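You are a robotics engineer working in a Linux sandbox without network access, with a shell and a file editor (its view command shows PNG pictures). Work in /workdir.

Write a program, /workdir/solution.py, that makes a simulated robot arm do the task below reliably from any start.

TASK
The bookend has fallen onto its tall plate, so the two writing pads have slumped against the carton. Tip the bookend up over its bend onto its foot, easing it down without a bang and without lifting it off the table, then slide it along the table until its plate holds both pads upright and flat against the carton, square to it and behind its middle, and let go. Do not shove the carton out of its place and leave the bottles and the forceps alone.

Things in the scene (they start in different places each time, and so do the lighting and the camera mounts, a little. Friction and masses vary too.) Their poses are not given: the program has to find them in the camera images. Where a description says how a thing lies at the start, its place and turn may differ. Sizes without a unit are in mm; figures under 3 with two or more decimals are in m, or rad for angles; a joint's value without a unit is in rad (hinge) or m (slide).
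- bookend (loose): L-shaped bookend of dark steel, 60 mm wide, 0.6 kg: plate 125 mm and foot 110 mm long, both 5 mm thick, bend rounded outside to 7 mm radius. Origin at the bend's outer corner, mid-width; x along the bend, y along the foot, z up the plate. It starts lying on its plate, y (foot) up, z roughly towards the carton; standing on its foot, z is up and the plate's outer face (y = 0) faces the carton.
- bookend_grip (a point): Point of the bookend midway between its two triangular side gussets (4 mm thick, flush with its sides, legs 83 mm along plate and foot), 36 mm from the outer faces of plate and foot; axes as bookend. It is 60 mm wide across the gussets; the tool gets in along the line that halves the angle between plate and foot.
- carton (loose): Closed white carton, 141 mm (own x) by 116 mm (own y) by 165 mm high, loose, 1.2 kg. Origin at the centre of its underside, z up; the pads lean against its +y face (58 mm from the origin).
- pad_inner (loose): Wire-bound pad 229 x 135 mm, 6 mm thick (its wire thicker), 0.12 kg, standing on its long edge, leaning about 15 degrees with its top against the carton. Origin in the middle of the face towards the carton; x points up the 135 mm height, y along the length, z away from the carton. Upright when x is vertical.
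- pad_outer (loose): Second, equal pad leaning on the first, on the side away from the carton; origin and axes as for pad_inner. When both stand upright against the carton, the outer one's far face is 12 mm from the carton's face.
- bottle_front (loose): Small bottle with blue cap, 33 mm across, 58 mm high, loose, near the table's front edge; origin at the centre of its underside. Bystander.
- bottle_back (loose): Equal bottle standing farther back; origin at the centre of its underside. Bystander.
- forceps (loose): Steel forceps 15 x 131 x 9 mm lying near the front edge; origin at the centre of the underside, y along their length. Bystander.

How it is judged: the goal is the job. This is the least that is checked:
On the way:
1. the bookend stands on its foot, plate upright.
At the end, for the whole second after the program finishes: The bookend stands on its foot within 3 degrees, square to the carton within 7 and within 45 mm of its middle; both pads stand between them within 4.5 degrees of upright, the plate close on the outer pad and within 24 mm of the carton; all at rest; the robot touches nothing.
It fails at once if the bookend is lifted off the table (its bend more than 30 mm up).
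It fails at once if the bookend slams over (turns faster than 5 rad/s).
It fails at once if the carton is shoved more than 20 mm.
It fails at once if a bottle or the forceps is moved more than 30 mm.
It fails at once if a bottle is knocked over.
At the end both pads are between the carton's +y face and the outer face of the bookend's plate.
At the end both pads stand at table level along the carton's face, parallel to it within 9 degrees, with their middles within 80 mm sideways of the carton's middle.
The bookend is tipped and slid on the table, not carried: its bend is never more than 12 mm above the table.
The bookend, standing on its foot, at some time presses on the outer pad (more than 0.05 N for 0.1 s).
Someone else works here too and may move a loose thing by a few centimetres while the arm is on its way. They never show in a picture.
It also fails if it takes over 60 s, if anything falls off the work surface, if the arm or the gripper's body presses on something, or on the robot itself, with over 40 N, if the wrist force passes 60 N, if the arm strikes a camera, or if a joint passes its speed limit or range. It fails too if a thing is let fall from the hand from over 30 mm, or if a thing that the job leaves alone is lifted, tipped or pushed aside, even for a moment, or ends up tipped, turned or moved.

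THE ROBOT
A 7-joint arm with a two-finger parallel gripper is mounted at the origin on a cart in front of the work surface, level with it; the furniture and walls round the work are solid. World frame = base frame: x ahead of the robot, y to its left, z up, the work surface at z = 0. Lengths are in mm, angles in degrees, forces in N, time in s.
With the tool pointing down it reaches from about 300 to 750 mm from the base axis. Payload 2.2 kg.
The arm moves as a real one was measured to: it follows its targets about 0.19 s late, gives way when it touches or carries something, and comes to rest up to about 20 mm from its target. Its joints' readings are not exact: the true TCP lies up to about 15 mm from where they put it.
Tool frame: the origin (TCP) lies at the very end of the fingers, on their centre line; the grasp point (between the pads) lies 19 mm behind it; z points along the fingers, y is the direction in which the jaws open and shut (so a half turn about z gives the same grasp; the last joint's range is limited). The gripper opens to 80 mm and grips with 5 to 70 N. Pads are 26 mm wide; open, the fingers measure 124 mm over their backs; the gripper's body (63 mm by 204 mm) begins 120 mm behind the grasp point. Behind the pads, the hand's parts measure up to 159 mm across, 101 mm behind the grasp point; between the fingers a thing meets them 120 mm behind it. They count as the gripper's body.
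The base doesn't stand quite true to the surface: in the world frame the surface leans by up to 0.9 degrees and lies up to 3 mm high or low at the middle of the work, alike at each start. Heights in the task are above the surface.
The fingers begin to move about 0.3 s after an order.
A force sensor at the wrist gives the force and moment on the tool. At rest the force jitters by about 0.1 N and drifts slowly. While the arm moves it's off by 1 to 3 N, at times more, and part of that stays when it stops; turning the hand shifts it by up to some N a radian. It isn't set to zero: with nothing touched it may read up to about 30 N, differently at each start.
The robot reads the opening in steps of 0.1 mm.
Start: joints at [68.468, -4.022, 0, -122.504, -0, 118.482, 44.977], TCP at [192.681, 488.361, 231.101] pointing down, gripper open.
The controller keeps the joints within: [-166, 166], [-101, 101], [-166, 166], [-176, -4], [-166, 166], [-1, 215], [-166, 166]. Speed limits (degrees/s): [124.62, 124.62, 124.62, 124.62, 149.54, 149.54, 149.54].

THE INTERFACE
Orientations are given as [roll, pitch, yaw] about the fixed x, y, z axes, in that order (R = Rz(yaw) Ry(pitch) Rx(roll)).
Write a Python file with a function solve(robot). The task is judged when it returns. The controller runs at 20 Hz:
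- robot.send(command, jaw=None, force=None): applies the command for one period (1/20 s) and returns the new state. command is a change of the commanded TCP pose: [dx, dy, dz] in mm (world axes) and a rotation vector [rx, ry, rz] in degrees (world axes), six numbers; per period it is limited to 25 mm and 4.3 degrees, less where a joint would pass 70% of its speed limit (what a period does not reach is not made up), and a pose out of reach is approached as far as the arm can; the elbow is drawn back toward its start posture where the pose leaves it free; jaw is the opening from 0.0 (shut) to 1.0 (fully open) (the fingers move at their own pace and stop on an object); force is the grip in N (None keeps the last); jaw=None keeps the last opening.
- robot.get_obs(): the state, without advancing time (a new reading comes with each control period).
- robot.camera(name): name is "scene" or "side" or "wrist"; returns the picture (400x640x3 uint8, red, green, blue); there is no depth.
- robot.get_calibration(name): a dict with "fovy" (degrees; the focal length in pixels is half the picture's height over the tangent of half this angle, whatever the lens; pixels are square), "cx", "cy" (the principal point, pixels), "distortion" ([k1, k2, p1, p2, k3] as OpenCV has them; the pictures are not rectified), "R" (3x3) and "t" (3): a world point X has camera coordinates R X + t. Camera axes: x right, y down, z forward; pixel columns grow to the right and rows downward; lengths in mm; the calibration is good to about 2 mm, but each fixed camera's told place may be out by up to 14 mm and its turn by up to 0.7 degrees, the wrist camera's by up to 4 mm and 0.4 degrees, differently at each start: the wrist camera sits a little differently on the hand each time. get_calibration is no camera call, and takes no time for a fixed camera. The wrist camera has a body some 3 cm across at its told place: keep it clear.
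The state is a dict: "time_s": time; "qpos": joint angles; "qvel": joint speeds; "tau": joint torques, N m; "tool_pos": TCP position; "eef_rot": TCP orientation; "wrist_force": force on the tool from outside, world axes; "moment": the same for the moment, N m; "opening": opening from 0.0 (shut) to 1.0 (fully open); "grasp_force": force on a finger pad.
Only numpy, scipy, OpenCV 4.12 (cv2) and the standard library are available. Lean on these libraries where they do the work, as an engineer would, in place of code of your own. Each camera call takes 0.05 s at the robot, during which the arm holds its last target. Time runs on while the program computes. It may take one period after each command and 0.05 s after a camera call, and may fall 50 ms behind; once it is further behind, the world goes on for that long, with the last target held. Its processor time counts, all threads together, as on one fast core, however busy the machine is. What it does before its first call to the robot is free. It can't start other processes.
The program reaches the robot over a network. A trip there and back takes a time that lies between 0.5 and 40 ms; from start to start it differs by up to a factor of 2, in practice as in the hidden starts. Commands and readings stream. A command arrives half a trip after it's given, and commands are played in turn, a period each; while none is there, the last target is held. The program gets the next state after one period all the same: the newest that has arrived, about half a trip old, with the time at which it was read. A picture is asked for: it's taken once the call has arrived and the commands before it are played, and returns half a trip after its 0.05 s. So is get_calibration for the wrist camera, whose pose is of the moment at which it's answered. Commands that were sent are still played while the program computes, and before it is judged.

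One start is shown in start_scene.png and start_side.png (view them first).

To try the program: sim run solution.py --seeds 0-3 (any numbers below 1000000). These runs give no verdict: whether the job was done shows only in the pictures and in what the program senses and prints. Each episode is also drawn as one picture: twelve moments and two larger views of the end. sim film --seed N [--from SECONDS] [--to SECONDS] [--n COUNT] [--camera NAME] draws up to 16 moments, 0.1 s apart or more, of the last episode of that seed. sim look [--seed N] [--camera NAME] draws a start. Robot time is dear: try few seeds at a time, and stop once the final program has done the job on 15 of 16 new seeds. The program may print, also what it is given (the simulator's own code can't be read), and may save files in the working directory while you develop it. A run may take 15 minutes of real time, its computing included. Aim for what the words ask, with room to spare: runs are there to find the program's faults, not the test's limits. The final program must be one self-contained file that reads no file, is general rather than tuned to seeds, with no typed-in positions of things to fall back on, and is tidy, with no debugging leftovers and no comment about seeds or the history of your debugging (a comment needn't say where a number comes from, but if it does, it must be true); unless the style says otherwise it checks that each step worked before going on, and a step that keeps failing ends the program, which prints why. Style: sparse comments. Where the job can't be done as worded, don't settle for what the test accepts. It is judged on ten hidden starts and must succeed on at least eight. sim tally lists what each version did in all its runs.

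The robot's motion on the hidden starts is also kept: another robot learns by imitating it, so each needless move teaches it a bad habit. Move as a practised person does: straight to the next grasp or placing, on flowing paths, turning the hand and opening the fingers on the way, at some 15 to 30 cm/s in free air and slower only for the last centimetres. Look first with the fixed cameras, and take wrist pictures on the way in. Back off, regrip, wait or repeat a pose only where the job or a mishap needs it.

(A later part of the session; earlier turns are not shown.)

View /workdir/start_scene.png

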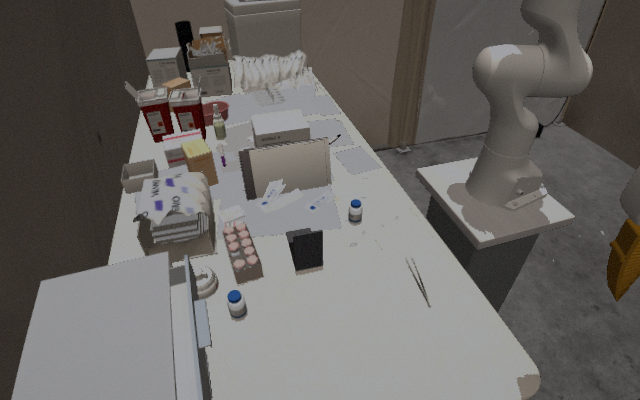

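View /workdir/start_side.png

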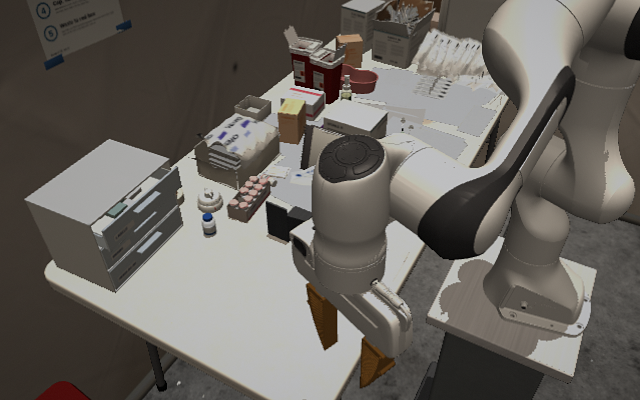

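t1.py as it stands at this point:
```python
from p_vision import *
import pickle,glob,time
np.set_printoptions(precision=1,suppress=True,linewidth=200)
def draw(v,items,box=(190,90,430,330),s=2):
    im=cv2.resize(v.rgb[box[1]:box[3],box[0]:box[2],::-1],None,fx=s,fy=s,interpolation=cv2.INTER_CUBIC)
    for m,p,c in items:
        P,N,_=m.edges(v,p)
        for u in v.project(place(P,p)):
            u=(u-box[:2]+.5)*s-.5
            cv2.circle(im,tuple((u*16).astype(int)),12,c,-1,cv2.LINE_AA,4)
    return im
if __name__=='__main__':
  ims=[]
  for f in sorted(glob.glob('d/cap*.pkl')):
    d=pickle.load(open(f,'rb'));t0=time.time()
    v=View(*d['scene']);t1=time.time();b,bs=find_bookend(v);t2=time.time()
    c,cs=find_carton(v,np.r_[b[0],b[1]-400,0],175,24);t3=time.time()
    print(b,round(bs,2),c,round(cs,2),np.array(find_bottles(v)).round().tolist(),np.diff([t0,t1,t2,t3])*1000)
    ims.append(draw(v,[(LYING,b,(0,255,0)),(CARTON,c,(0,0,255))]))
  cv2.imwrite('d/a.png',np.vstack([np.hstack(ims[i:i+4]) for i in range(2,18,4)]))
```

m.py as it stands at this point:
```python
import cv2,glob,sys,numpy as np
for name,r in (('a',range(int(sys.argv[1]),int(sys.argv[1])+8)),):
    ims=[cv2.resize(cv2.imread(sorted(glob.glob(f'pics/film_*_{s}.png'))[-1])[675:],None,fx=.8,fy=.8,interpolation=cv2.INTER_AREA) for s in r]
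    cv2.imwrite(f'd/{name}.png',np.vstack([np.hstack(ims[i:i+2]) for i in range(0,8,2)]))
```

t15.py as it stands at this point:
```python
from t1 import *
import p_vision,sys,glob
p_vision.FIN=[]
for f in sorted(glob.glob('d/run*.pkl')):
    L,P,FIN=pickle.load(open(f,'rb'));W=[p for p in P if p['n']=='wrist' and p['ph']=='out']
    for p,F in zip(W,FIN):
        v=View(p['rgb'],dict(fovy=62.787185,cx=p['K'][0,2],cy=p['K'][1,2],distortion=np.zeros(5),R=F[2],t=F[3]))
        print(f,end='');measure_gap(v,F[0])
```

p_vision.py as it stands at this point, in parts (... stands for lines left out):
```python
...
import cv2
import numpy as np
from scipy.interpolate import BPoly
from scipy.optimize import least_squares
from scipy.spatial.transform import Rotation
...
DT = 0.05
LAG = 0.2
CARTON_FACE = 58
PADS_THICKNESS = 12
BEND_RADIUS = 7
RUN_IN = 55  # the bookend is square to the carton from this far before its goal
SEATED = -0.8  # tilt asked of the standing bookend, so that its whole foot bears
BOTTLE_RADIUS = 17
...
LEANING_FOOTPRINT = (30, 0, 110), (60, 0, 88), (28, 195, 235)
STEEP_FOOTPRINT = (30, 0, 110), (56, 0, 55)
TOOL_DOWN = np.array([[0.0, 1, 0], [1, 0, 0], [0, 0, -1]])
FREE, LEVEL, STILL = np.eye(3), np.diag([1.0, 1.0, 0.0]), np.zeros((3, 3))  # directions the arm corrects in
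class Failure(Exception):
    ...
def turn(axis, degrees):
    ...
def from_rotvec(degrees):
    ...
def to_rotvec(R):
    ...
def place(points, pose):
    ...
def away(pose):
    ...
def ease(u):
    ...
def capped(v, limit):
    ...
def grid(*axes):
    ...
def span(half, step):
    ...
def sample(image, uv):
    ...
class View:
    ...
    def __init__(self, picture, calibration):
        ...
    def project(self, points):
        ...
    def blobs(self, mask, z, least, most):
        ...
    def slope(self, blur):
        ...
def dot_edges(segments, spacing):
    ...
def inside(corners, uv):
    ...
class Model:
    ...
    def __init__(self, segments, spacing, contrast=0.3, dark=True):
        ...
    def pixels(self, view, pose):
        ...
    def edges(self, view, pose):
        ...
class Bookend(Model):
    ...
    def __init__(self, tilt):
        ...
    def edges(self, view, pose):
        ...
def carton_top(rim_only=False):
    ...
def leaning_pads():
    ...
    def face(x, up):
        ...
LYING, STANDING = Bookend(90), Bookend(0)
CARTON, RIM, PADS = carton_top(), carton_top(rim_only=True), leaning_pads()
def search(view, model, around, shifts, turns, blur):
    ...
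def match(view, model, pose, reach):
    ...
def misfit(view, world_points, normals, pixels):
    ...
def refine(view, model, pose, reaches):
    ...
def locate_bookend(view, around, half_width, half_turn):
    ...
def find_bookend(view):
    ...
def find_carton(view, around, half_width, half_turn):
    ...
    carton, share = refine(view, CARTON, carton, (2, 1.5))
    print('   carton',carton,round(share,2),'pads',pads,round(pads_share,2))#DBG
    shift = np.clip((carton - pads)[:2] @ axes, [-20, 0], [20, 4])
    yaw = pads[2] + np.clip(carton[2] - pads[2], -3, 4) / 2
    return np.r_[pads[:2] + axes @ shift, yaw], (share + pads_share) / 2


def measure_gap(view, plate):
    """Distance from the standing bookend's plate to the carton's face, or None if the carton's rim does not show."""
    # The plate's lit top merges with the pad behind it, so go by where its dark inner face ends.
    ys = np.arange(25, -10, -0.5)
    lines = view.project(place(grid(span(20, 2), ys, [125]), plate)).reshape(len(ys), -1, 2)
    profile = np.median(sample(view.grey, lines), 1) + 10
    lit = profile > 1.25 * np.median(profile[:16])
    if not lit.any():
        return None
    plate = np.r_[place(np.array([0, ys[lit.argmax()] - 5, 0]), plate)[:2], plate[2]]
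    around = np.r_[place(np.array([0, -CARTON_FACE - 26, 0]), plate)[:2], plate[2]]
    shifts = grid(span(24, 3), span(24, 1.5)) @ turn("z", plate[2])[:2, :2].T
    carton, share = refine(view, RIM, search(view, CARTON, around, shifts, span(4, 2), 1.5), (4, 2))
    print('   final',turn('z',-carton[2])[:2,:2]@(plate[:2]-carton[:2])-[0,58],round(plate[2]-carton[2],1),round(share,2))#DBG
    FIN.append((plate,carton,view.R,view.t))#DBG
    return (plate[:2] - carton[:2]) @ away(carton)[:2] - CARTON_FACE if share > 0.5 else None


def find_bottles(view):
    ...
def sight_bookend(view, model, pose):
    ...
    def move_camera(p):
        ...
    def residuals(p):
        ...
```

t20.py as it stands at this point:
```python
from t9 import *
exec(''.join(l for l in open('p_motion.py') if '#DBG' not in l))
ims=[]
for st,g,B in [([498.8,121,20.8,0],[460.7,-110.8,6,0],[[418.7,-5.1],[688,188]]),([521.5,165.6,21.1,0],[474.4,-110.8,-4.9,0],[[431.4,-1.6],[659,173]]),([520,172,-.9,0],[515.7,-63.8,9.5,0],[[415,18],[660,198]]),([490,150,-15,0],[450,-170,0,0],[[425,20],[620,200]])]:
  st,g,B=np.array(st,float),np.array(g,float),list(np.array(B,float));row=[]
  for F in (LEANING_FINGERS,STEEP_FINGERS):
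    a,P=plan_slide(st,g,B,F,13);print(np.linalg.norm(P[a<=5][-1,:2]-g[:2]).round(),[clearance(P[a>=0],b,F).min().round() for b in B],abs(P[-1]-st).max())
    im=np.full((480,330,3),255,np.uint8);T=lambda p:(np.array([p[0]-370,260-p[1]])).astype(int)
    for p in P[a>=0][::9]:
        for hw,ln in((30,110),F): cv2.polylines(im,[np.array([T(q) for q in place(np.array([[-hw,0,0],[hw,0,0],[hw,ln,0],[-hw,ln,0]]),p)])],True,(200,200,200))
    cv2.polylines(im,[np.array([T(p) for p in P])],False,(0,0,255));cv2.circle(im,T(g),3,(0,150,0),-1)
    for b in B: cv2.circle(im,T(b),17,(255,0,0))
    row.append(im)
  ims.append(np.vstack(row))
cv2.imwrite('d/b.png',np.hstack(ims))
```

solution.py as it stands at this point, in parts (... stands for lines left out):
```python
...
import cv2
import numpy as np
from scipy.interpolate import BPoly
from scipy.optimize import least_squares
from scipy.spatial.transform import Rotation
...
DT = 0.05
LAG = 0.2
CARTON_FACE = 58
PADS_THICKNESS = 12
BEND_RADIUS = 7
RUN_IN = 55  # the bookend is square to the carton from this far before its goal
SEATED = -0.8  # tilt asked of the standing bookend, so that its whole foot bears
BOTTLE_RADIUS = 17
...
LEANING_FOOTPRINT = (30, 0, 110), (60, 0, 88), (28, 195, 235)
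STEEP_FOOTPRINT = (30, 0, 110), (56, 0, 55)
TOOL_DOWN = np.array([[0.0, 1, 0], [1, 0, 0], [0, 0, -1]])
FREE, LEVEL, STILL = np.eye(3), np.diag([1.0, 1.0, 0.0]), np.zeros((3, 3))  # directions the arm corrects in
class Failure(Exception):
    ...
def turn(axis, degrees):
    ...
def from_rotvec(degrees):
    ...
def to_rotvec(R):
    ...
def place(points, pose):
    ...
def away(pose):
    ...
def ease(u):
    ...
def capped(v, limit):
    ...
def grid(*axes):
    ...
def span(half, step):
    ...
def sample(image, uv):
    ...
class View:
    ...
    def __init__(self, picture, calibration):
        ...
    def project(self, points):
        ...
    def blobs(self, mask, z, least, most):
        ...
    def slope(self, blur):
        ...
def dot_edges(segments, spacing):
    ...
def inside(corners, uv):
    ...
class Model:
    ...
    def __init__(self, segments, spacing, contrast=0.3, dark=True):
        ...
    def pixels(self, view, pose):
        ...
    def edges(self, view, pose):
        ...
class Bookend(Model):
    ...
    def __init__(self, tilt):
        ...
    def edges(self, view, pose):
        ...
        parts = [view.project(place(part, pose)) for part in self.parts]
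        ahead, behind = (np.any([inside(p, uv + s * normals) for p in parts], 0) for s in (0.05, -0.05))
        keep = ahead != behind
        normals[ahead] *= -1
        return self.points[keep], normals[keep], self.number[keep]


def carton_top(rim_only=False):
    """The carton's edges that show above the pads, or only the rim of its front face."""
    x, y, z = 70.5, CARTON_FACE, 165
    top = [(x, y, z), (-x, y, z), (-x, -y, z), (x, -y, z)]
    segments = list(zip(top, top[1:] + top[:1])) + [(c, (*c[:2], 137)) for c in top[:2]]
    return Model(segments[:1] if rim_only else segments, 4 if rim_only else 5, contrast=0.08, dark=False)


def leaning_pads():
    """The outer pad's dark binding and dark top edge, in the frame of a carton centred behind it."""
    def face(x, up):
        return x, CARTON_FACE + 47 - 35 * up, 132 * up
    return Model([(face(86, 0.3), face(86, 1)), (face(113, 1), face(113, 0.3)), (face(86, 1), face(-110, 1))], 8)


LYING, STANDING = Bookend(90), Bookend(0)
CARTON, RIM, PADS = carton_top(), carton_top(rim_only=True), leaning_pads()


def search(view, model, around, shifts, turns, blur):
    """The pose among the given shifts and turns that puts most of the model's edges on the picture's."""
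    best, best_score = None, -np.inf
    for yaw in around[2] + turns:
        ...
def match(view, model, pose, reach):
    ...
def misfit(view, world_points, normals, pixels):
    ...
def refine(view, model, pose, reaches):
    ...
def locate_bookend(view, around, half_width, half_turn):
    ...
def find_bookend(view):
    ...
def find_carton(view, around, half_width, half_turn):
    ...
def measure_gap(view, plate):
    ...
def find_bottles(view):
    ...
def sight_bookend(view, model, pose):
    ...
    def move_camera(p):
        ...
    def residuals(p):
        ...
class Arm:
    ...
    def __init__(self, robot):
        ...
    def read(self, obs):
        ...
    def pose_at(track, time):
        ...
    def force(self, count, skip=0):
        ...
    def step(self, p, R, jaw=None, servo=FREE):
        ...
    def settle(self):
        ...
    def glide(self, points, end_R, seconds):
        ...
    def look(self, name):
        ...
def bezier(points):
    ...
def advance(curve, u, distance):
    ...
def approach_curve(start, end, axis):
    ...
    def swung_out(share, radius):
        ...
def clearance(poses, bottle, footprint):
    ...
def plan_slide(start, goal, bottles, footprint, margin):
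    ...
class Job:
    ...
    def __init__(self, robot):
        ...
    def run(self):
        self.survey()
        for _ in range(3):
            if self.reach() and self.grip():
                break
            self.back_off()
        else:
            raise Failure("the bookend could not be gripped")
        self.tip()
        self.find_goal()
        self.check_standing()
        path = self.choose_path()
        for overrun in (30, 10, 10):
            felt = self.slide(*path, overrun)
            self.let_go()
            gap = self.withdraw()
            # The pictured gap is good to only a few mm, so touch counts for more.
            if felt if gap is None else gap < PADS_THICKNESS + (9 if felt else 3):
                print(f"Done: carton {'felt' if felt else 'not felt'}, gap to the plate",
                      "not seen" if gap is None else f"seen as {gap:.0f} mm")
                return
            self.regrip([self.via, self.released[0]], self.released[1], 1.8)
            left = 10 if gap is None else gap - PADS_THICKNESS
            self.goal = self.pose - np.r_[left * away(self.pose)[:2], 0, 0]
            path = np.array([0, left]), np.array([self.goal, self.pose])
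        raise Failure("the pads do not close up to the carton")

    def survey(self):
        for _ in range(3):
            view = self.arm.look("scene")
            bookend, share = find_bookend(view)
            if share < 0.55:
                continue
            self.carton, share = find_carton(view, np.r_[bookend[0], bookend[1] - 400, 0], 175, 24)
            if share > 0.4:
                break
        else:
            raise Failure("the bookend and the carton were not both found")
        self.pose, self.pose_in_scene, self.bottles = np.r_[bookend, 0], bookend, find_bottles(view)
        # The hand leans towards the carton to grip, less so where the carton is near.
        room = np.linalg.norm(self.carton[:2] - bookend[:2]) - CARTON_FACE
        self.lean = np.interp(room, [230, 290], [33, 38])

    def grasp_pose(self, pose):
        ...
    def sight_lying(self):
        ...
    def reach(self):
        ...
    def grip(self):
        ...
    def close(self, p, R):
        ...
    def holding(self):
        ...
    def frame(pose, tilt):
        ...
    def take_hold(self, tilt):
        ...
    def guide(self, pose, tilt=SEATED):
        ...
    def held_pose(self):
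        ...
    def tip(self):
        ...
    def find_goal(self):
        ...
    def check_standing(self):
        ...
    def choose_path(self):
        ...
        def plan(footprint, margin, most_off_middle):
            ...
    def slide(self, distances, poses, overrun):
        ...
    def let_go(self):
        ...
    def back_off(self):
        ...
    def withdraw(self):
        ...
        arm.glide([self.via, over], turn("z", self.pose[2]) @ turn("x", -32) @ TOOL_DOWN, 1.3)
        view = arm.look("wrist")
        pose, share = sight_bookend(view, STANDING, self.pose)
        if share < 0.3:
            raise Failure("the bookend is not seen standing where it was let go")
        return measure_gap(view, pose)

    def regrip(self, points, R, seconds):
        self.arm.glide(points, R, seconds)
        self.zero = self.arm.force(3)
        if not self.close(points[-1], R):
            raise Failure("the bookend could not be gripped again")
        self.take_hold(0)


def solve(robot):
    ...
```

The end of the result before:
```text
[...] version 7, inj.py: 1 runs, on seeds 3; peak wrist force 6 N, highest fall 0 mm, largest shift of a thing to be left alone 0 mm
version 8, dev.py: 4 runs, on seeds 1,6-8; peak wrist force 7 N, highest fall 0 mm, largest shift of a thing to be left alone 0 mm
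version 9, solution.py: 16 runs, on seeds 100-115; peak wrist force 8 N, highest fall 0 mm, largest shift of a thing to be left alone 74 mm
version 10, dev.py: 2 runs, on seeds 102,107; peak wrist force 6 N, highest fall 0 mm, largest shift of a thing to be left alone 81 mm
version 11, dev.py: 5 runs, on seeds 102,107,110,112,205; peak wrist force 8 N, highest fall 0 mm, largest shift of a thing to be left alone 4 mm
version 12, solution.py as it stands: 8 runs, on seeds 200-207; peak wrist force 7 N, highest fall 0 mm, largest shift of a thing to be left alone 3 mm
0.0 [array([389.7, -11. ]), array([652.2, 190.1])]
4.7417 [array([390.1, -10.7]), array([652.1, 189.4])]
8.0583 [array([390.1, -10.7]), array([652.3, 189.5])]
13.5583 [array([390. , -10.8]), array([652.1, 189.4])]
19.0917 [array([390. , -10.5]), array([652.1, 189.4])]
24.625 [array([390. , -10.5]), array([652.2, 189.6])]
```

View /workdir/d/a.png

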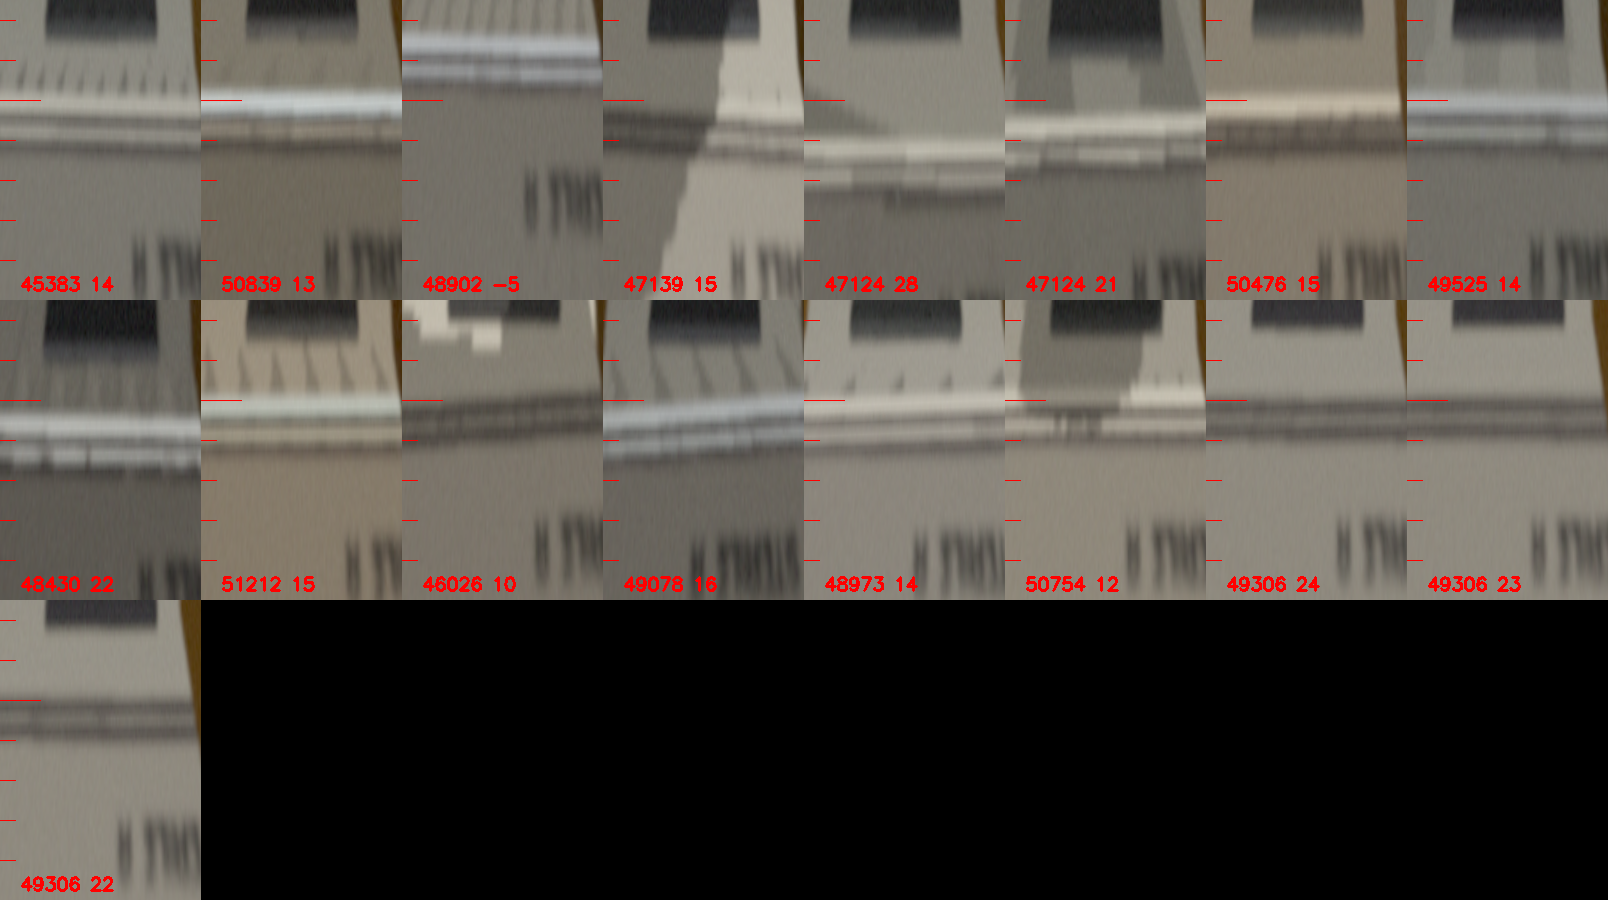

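```bash
cd /workdir && cat > g2.py <<'E'
from t1 import *
import os
def measure(view, plate):
    ys = np.arange(35, -50, -0.5)
    def profile(z):
        lines = view.project(place(grid(span(24, 1.5), ys, [z]), plate)).reshape(len(ys), -1, 2)
        return np.log(sample(view.grey, lines) + 10)
    face = np.median(profile(125), 1)
    lit = face > np.median(face[20:36]) + 0.22
    lit[:20]=False
    outer = ys[lit.argmax()] - 5
    p=profile(135)
    steps = np.tanh(abs(np.median(np.gradient(p, axis=0), 1)) / 0.02)
    band = np.convolve(steps, np.hanning(36)**.5, "same")/np.sum(np.hanning(36)**.5) * (ys < outer + 2)
    return outer, outer - ys[band.argmax()] + 6, band.max(), band[abs(ys-ys[band.argmax()])>16].max()
for f in sorted(glob.glob('d/run*.pkl'),key=os.path.getmtime):
    d=pickle.load(open(f,'rb'))
    if len(d)<3 or not d[2]: continue
    L,P,FIN=d
    W=[p for p in P if p['n']=='wrist' and p['ph']=='out']
    for w,F in zip(W,FIN):
        v=View(w['rgb'],dict(fovy=62.787185,cx=w['K'][0,2],cy=w['K'][1,2],distortion=np.zeros(5),R=F[2],t=F[3]))
        g=(F[0][:2]-F[1][:2])@away(F[1])[:2]-58
        print(f,round(g),np.round(measure(v,F[0]),2).tolist())
E
python3 g2.py; cat p_inj.py; grep -n "def measure_gap" -A22 p_vision.py
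```

```text
d/run45383.pkl 14 [0.0, 15.0, 0.81, 0.05]
d/run50839.pkl 13 [1.5, 16.0, 0.81, 0.06]
d/run48902.pkl -5 [14.0, 10.0, 0.86, 0.11]
d/run47139.pkl 15 [-3.5, 12.0, 0.83, 0.04]
d/run47124.pkl 28 [0.0, 22.0, 0.75, 0.23]
d/run47124.pkl 21 [-4.0, 11.5, 0.83, 0.16]
d/run50476.pkl 15 [-0.5, 9.0, 0.78, 0.27]
d/run49525.pkl 14 [0.5, 14.5, 0.8, 0.06]
d/run48430.pkl 22 [-4.0, 11.5, 0.85, 0.19]
d/run51212.pkl 15 [0.5, 16.0, 0.81, 0.04]
d/run46026.pkl 10 [0.0, 11.0, 0.8, 0.06]
d/run49078.pkl 16 [0.0, 12.0, 0.8, 0.28]
d/run48973.pkl 14 [0.5, 14.5, 0.84, 0.07]
d/run50754.pkl 12 [0.0, 12.0, 0.8, 0.04]
d/run49306.pkl 24 [0.0, 11.0, 0.82, 0.04]
d/run49306.pkl 23 [0.5, 11.0, 0.81, 0.05]
d/run49306.pkl 22 [-0.5, 11.0, 0.85, 0.06]
_g=Job.grip;_p=Job.push;N=[0,0]
def grip(self):
    r=_g(self);N[0]+=1
    return r and N[0]>1
def push(self,o):
    N[1]+=1
    return _p(self,-22 if N[1]==1 else o)
Job.grip=grip;Job.push=push
275:def measure_gap(view, plate):
276-    """Distance from the standing bookend's plate to the carton's face, or None if the carton's rim does not show."""
277-    # The plate's lit top merges with the pad behind it, so go by where its dark inner face ends.
278-    ys = np.arange(25, -10, -0.5)
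279-    lines = view.project(place(grid(span(20, 2), ys, [125]), plate)).reshape(len(ys), -1, 2)
280-    profile = np.median(sample(view.grey, lines), 1) + 10
281-    lit = profile > 1.25 * np.median(profile[:16])
282-    if not lit.any():
283-        return None
284-    plate = np.r_[place(np.array([0, ys[lit.argmax()] - 5, 0]), plate)[:2], plate[2]]
285-    around = np.r_[place(np.array([0, -CARTON_FACE - 26, 0]), plate)[:2], plate[2]]
286-    shifts = grid(span(24, 3), span(24, 1.5)) @ turn("z", plate[2])[:2, :2].T
287-    carton, share = refine(view, RIM, search(view, CARTON, around, shifts, span(4, 2), 1.5), (4, 2))
288-    print('   final',turn('z',-carton[2])[:2,:2]@(plate[:2]-carton[:2])-[0,58],round(plate[2]-carton[2],1),round(share,2))#DBG
289-    FIN.append((plate,carton,view.R,view.t))#DBG
290-    return (plate[:2] - carton[:2]) @ away(carton)[:2] - CARTON_FACE if share > 0.5 else None
291-
292-
293-def find_bottles(view):
294-    return view.blobs(cv2.inRange(view.hsv, (100, 70, 35), (120, 255, 255)), 54, 130, 900)
295-
296-
297-def sight_bookend(view, model, pose):
```

```bash
cd /workdir && python3 - <<'E'
import re
v=open('p_vision.py').read()
a=v.index('def measure_gap');b=v.index('def find_bottles')
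v=v[:a]+'''def measure_gap(view, plate):
    """Distance from the standing bookend's plate to the carton's face, or None if the pads' tops do not show."""
    ys = np.arange(25, -55, -0.5)

    def strip(z):
        lines = view.project(place(grid(span(24, 1.5), ys, [z]), plate)).reshape(len(ys), -1, 2)
        return np.log(sample(view.grey, lines) + 10)

    # The plate's lit top merges with the pad behind it, so go by where its dark inner face ends.
    brightness = np.median(strip(125), 1)
    lit = brightness > np.median(brightness[:16]) + 0.22
    outer_face = ys[lit.argmax()] - 5
    # The pads' tops rest against the carton and show as a band of fine stripes.
    stripes = np.tanh(abs(np.median(np.gradient(strip(135), axis=0), 1)) / 0.02)
    window = np.sqrt(np.hanning(36))
    band = np.convolve(stripes, window / window.sum(), "same") * (ys < outer_face + 2)
    FIN.append((plate,plate,view.R,view.t));print('   band',outer_face,band.max())#DBG
    return outer_face - ys[band.argmax()] + PADS_THICKNESS / 2 if lit.any() and band.max() > 0.55 else None


'''+v[b:]
a=v.index('def carton_top');b=v.index('def leaning_pads')
v=v[:a]+'''def carton_top():
    """The carton's edges that show above the pads."""
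    x, y, z = 70.5, CARTON_FACE, 165
    top = [(x, y, z), (-x, y, z), (-x, -y, z), (x, -y, z)]
    segments = list(zip(top, top[1:] + top[:1])) + [(c, (*c[:2], 137)) for c in top[:2]]
    return Model(segments, 5, contrast=0.08, dark=False)


'''+v[b:]
v=v.replace('CARTON, RIM, PADS = carton_top(), carton_top(rim_only=True), leaning_pads()','CARTON, PADS = carton_top(), leaning_pads()')
open('p_vision.py','w').write(v)
m=open('p_motion.py').read()
a=m.index('        path = self.choose_path()\n');b=m.index('    def survey')
m=m[:a]+'''        felt = self.slide(*self.choose_path(), overrun=30)
        for last_try in (False, True):
            self.let_go()
            gap = self.withdraw()
            closed_up = felt if gap is None else gap < PADS_THICKNESS + 7
            finding = f"carton {'felt' if felt else 'not felt'}, gap {'not seen' if gap is None else f'{gap:.0f} mm'}"
            if closed_up:
                print("Done:", finding)
                return
            if last_try:
                raise Failure(f"the pads do not close up to the carton ({finding})")
            felt = self.push_again(10 if gap is None else gap - PADS_THICKNESS)

'''+m[b:]
a=m.index('    def regrip')
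m=m[:a]+'''    def push_again(self, distance):
        self.regrip([self.via, self.released[0]], self.released[1], 1.8)
        self.goal = self.pose - np.r_[distance * away(self.pose)[:2], 0, 0]
        return self.slide(np.array([0, distance]), np.array([self.goal, self.pose]), overrun=10)

'''+m[a:]
m=m.replace('''            finding = f"carton {'felt' if felt else 'not felt'}, gap {'not seen' if gap is None else f'{gap:.0f} mm'}"
''','''            finding = ("carton felt" if felt else "carton not felt") + ("" if gap is None else f", gap {gap:.0f} mm")
''')
open('p_motion.py','w').write(m)
open('p_inj.py','w').write('''
_s=Job.slide;N=[0]
def slide(self,d,p,overrun):
    N[0]+=1
    return _s(self,d,p,-26 if N[0]==1 else overrun)
Job.slide=slide
''')
E
cat p_vision.py p_motion.py | grep -v '#DBG' > solution.py; python3 -m pyflakes solution.py; awk 'length>120' solution.py
cat > g3.py <<'E'
from solution import *
import pickle,glob,os
for f in sorted(glob.glob('d/run*.pkl'),key=os.path.getmtime):
    d=pickle.load(open(f,'rb'))
    if len(d)<3 or not d[2]: continue
    L,P,FIN=d
    for w,F in zip([p for p in P if p['n']=='wrist' and p['ph']=='out'],FIN):
        print(measure_gap(View(w['rgb'],dict(fovy=62.787185,cx=w['K'][0,2],cy=w['K'][1,2],distortion=np.zeros(5),R=F[2],t=F[3])),F[0]),end=' ')
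E
python3 g3.py; echo
cat p_vision.py p_motion.py p_dev.py p_inj.py > inj.py; sim run inj.py --seeds 205; sim tally | tail -1
```

```text
15.0 16.0 10.0 12.0 22.0 11.5 9.0 14.5 11.5 16.0 11.0 12.0 14.5 12.0 11.0 11.0 11.0 
seed 205: ran (20.27 s, 0.22 s of it while the program computed)
  peaks (forces smoothed over 0.04 s; joint_speed as a share of its limit): {'wrist_N': 5.18, 'joint_speed': 0.62}; upsets: ['bookend was moved 21 mm at 2.1 s']
  printed:
    key 49306
       carton [ 483.1 -182.7   -9.7] 0.46 pads [ 482.6 -182.6   -6.6] 1.0
    bookend [518.1 181.7  17.9] lean 38.0 [array([389.7, -11. ]), array([652.2, 190.1])]
       sight [525.1 163.6  18.8   6.8  -0.7  -0.8] 0.99
       sight [521.  161.5  18.9   2.1  -1.4  -0.8] 0.94
       sight [519.4 161.9  18.8   2.8  -1.4  -0.8] 0.94
       scene bookend [515.3 160.2  18.2] 1.0
       carton [ 486.4 -185.2   -7.2] 0.77 pads [ 481.9 -184.1   -7. ] 0.98
       goal [ 499.2 -113.5   -7.1    2.8] from [521.8 159.5  18.5   2.8] offset [4.1 1.7] [array([394.2,  -9. ]), array([656.4, 191.1])]
       sight [522.5 158.8  18.4   7.3  -0.2  -0. ] 0.62
       plan 3 13 2.8 True
       contact at 29.2 0.4 False
       released [501.7 -84.4  -7.4   7.1]
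       sight [500.6 -87.7  -7.1   6.2   1.2  -1.3] 0.82
       band -4.0 0.7434882069726739
       contact at -1.9 1.8 True
       released [501.4 -95.9  -7.6   8. ]
       sight [ 503.4 -107.2   -7.6    4.3    0.    -0.6] 0.8
       band -3.5 0.7630665666093656
    Done: carton felt, gap 10 mm
seed 205 drawn, picture: /workdir/pics/film_65_205.png
1 run
The program as it stands hasn't run.
```

```bash
cd /workdir && sim run solution.py --seeds 300-307 2>&1 | grep -v drawn | grep -v printed; sim tally | tail -1; python3 m.py 300; cp d/a.png d/ends.png
```

View /workdir/d/ends.png

```text
seed 300: ran (18.86 s, 0.33 s of it while the program computed)
  peaks (forces smoothed over 0.04 s; joint_speed as a share of its limit): {'wrist_N': 8.54, 'joint_speed': 0.54}; upsets: ['bookend was moved 15 mm at 2.1 s']
    Done: carton felt, gap 7 mm
seed 301: ran (15.15 s, 0.33 s of it while the program computed)
  peaks (forces smoothed over 0.04 s; joint_speed as a share of its limit): {'wrist_N': 7.24, 'joint_speed': 0.54}; upsets: ['bookend was moved 23 mm at 2.0 s']
    Done: carton felt, gap 10 mm
seed 302: ran (15.89 s, 0.36 s of it while the program computed)
  peaks (forces smoothed over 0.04 s; joint_speed as a share of its limit): {'wrist_N': 7.26, 'joint_speed': 0.63}; upsets: ['bookend was moved 35 mm at 2.0 s']
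    Done: carton felt, gap 12 mm
seed 303: ran (15.47 s, 0.3 s of it while the program computed)
  peaks (forces smoothed over 0.04 s; joint_speed as a share of its limit): {'wrist_N': 5.35, 'joint_speed': 0.55}
    Done: carton felt, gap 12 mm
seed 304: ran (15.56 s, 0.23 s of it while the program computed)
  peaks (forces smoothed over 0.04 s; joint_speed as a share of its limit): {'wrist_N': 5.74, 'joint_speed': 0.55}
    Done: carton felt, gap 14 mm
seed 305: ran (16.07 s, 0.28 s of it while the program computed)
  peaks (forces smoothed over 0.04 s; joint_speed as a share of its limit): {'wrist_N': 6.84, 'joint_speed': 0.64}; upsets: ['bookend was moved 32 mm at 1.9 s']
    Done: carton felt, gap 11 mm
seed 306: ran (15.6 s, 0.35 s of it while the program computed)
  peaks (forces smoothed over 0.04 s; joint_speed as a share of its limit): {'wrist_N': 8.03, 'joint_speed': 0.64}; upsets: ['bookend was moved 31 mm at 2.0 s']
    Done: carton felt, gap 16 mm
seed 307: ran (16.13 s, 0.28 s of it while the program computed)
  peaks (forces smoothed over 0.04 s; joint_speed as a share of its limit): {'wrist_N': 7.45, 'joint_speed': 0.6}
    Done: carton felt, gap 14 mm
8 run
version 14, solution.py as it stands: 8 runs, on seeds 300-307; peak wrist force 8 N, highest fall 0 mm, largest shift of a thing to be left alone 1 mm
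```

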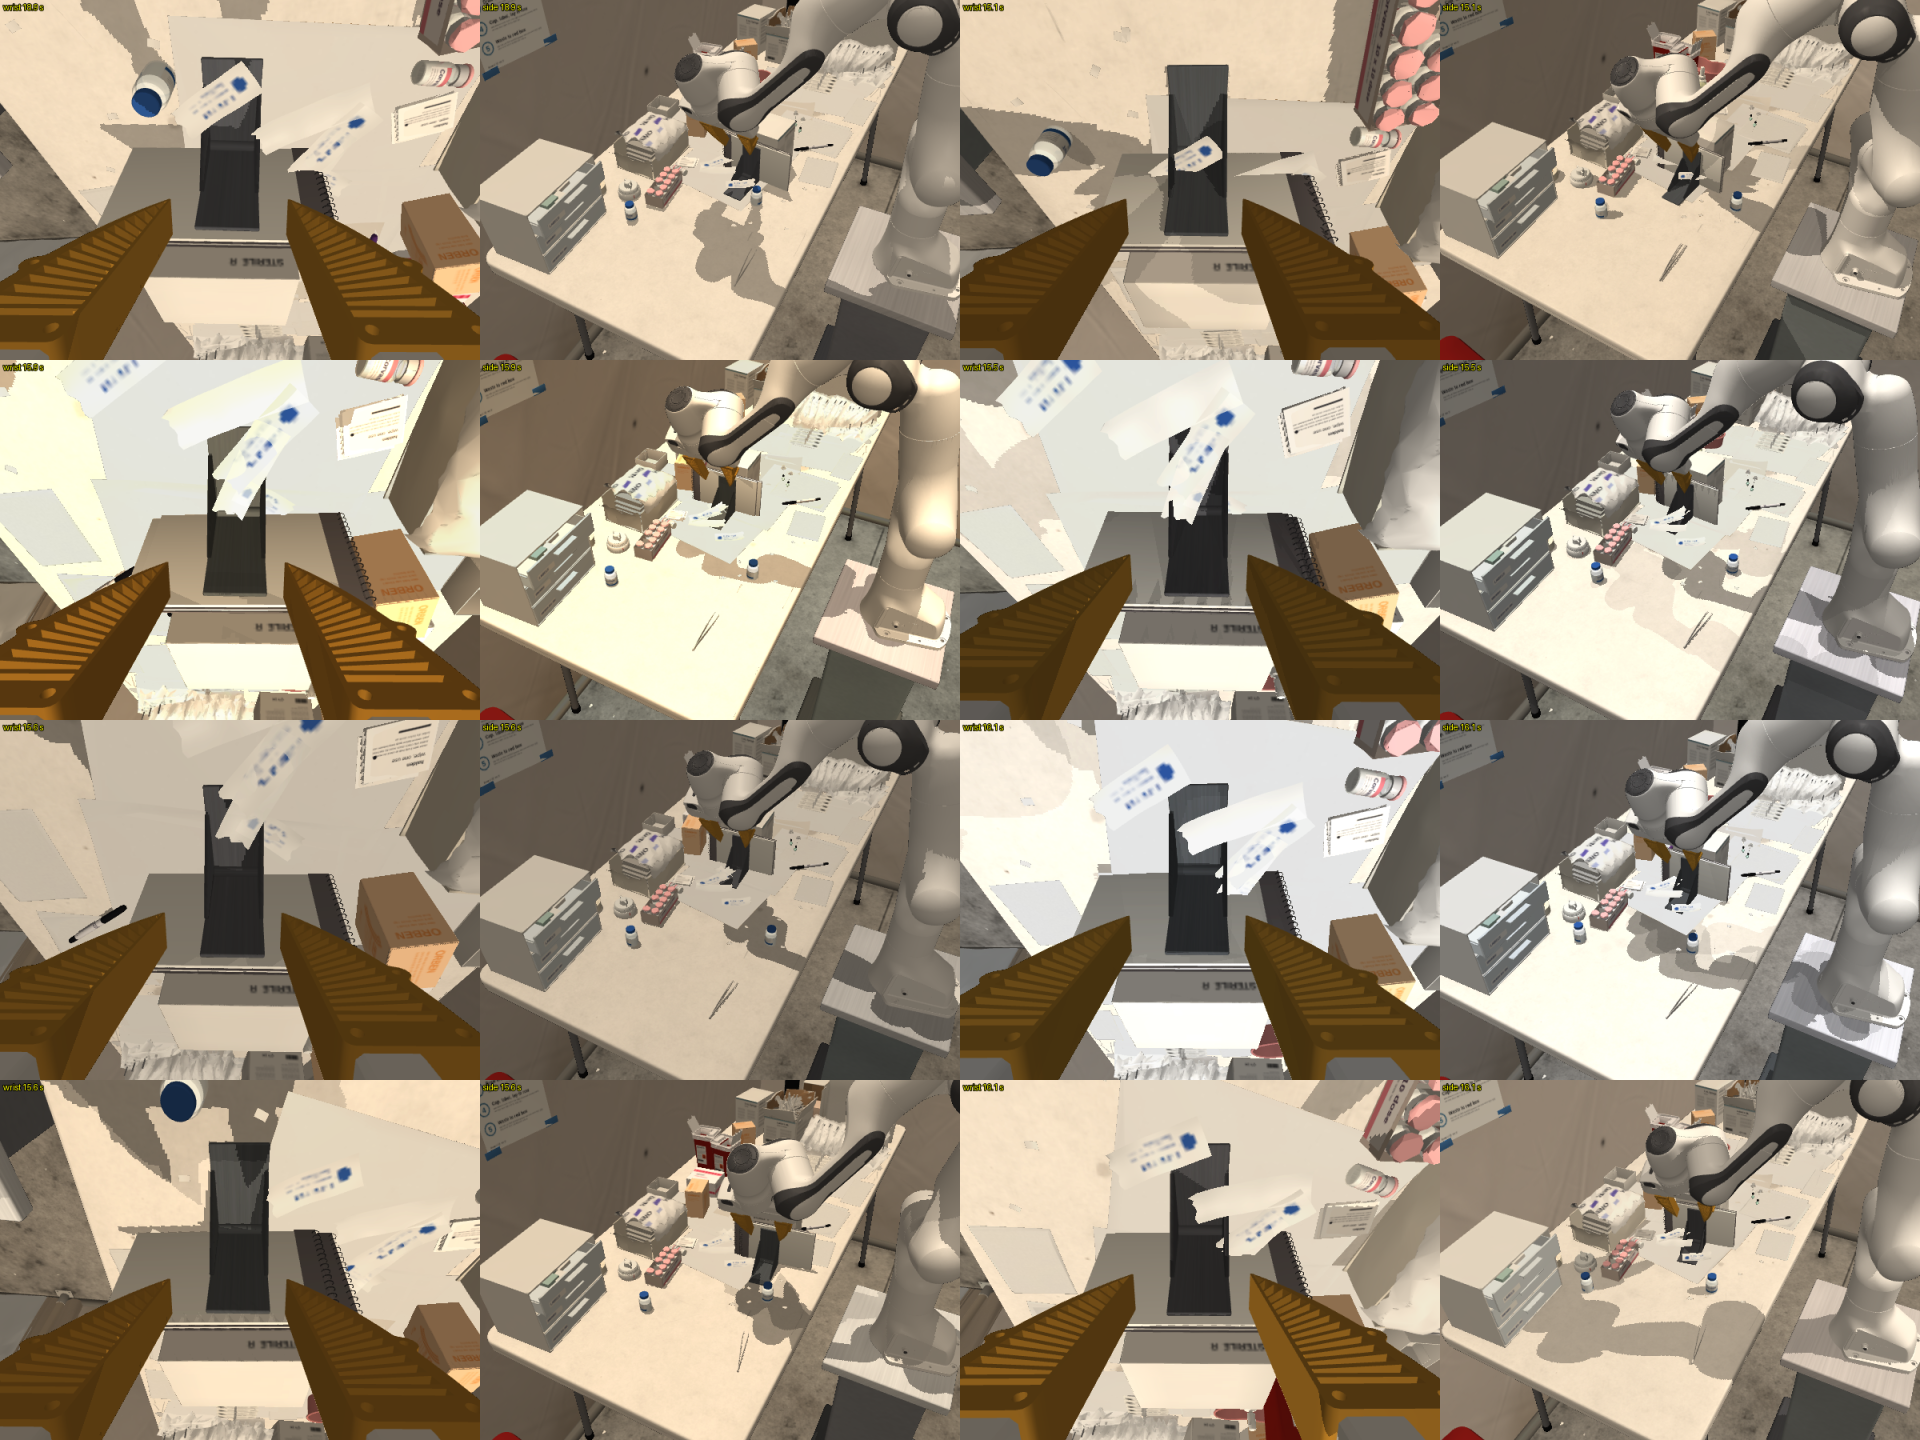

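```bash
cd /workdir && sim run solution.py --seeds 308-315 2>&1 | grep -v drawn | grep -v printed; sim tally | tail -1; python3 m.py 308; cp d/a.png d/ends.png
```

View /workdir/d/ends.png

```text
seed 308: ran (15.75 s, 0.34 s of it while the program computed)
  peaks (forces smoothed over 0.04 s; joint_speed as a share of its limit): {'wrist_N': 5.59, 'joint_speed': 0.56}; upsets: ['bookend was moved 21 mm at 2.1 s']
    Done: carton felt, gap 11 mm
seed 309: ran (15.33 s, 0.12 s of it while the program computed)
  peaks (forces smoothed over 0.04 s; joint_speed as a share of its limit): {'wrist_N': 6.44, 'joint_speed': 0.54}
    Done: carton felt, gap 9 mm
seed 310: ran (15.16 s, 0.27 s of it while the program computed)
  peaks (forces smoothed over 0.04 s; joint_speed as a share of its limit): {'wrist_N': 7.1, 'joint_speed': 0.54}
    Done: carton felt, gap 12 mm
seed 311: ran (15.52 s, 0.25 s of it while the program computed)
  peaks (forces smoothed over 0.04 s; joint_speed as a share of its limit): {'wrist_N': 6.36, 'joint_speed': 0.56}
    Done: carton felt, gap 11 mm
seed 312: ran (15.15 s, 0.19 s of it while the program computed)
  peaks (forces smoothed over 0.04 s; joint_speed as a share of its limit): {'wrist_N': 6.2, 'joint_speed': 0.6}; upsets: ['bookend was moved 31 mm at 2.2 s']
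    Done: carton felt, gap 11 mm
seed 313: ran (17.37 s, 0.19 s of it while the program computed)
  peaks (forces smoothed over 0.04 s; joint_speed as a share of its limit): {'wrist_N': 6.32, 'joint_speed': 0.59}; upsets: ['bookend was moved 16 mm at 1.7 s']
    Done: carton felt, gap 12 mm
seed 314: ran (16.26 s, 0.32 s of it while the program computed)
  peaks (forces smoothed over 0.04 s; joint_speed as a share of its limit): {'wrist_N': 5.49, 'joint_speed': 0.61}; upsets: ['bookend was moved 18 mm at 2.1 s']
    Done: carton felt, gap 14 mm
seed 315: ran (17.95 s, 0.23 s of it while the program computed)
  peaks (forces smoothed over 0.04 s; joint_speed as a share of its limit): {'wrist_N': 8.32, 'joint_speed': 0.56}
    Done: carton felt, gap 16 mm
8 run
version 14, solution.py as it stands: 16 runs, on seeds 300-315; peak wrist force 8 N, highest fall 0 mm, largest shift of a thing to be left alone 1 mm
```

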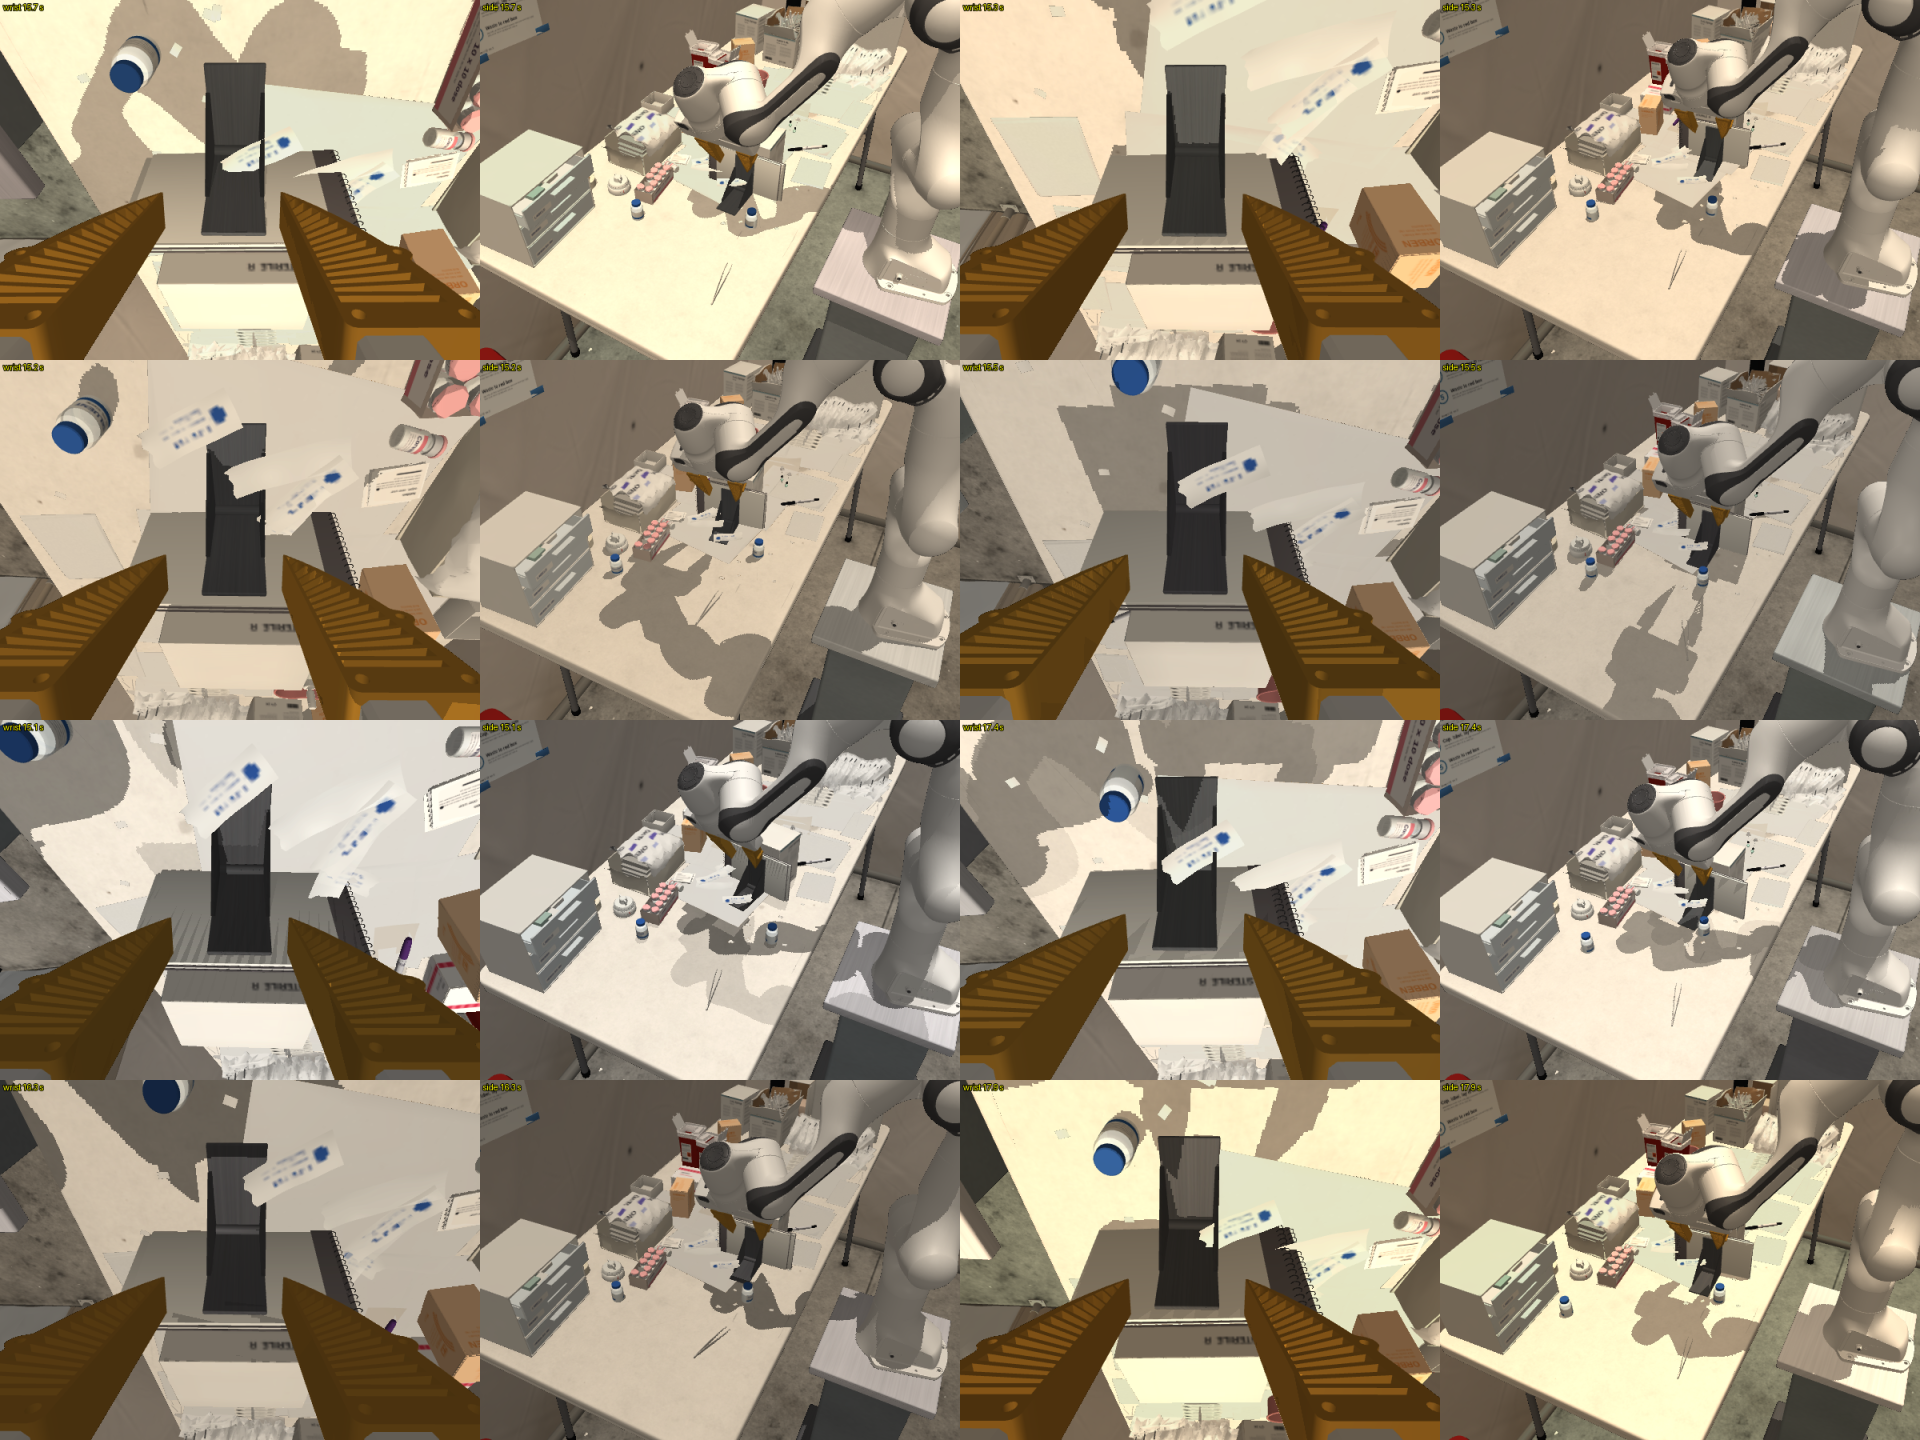

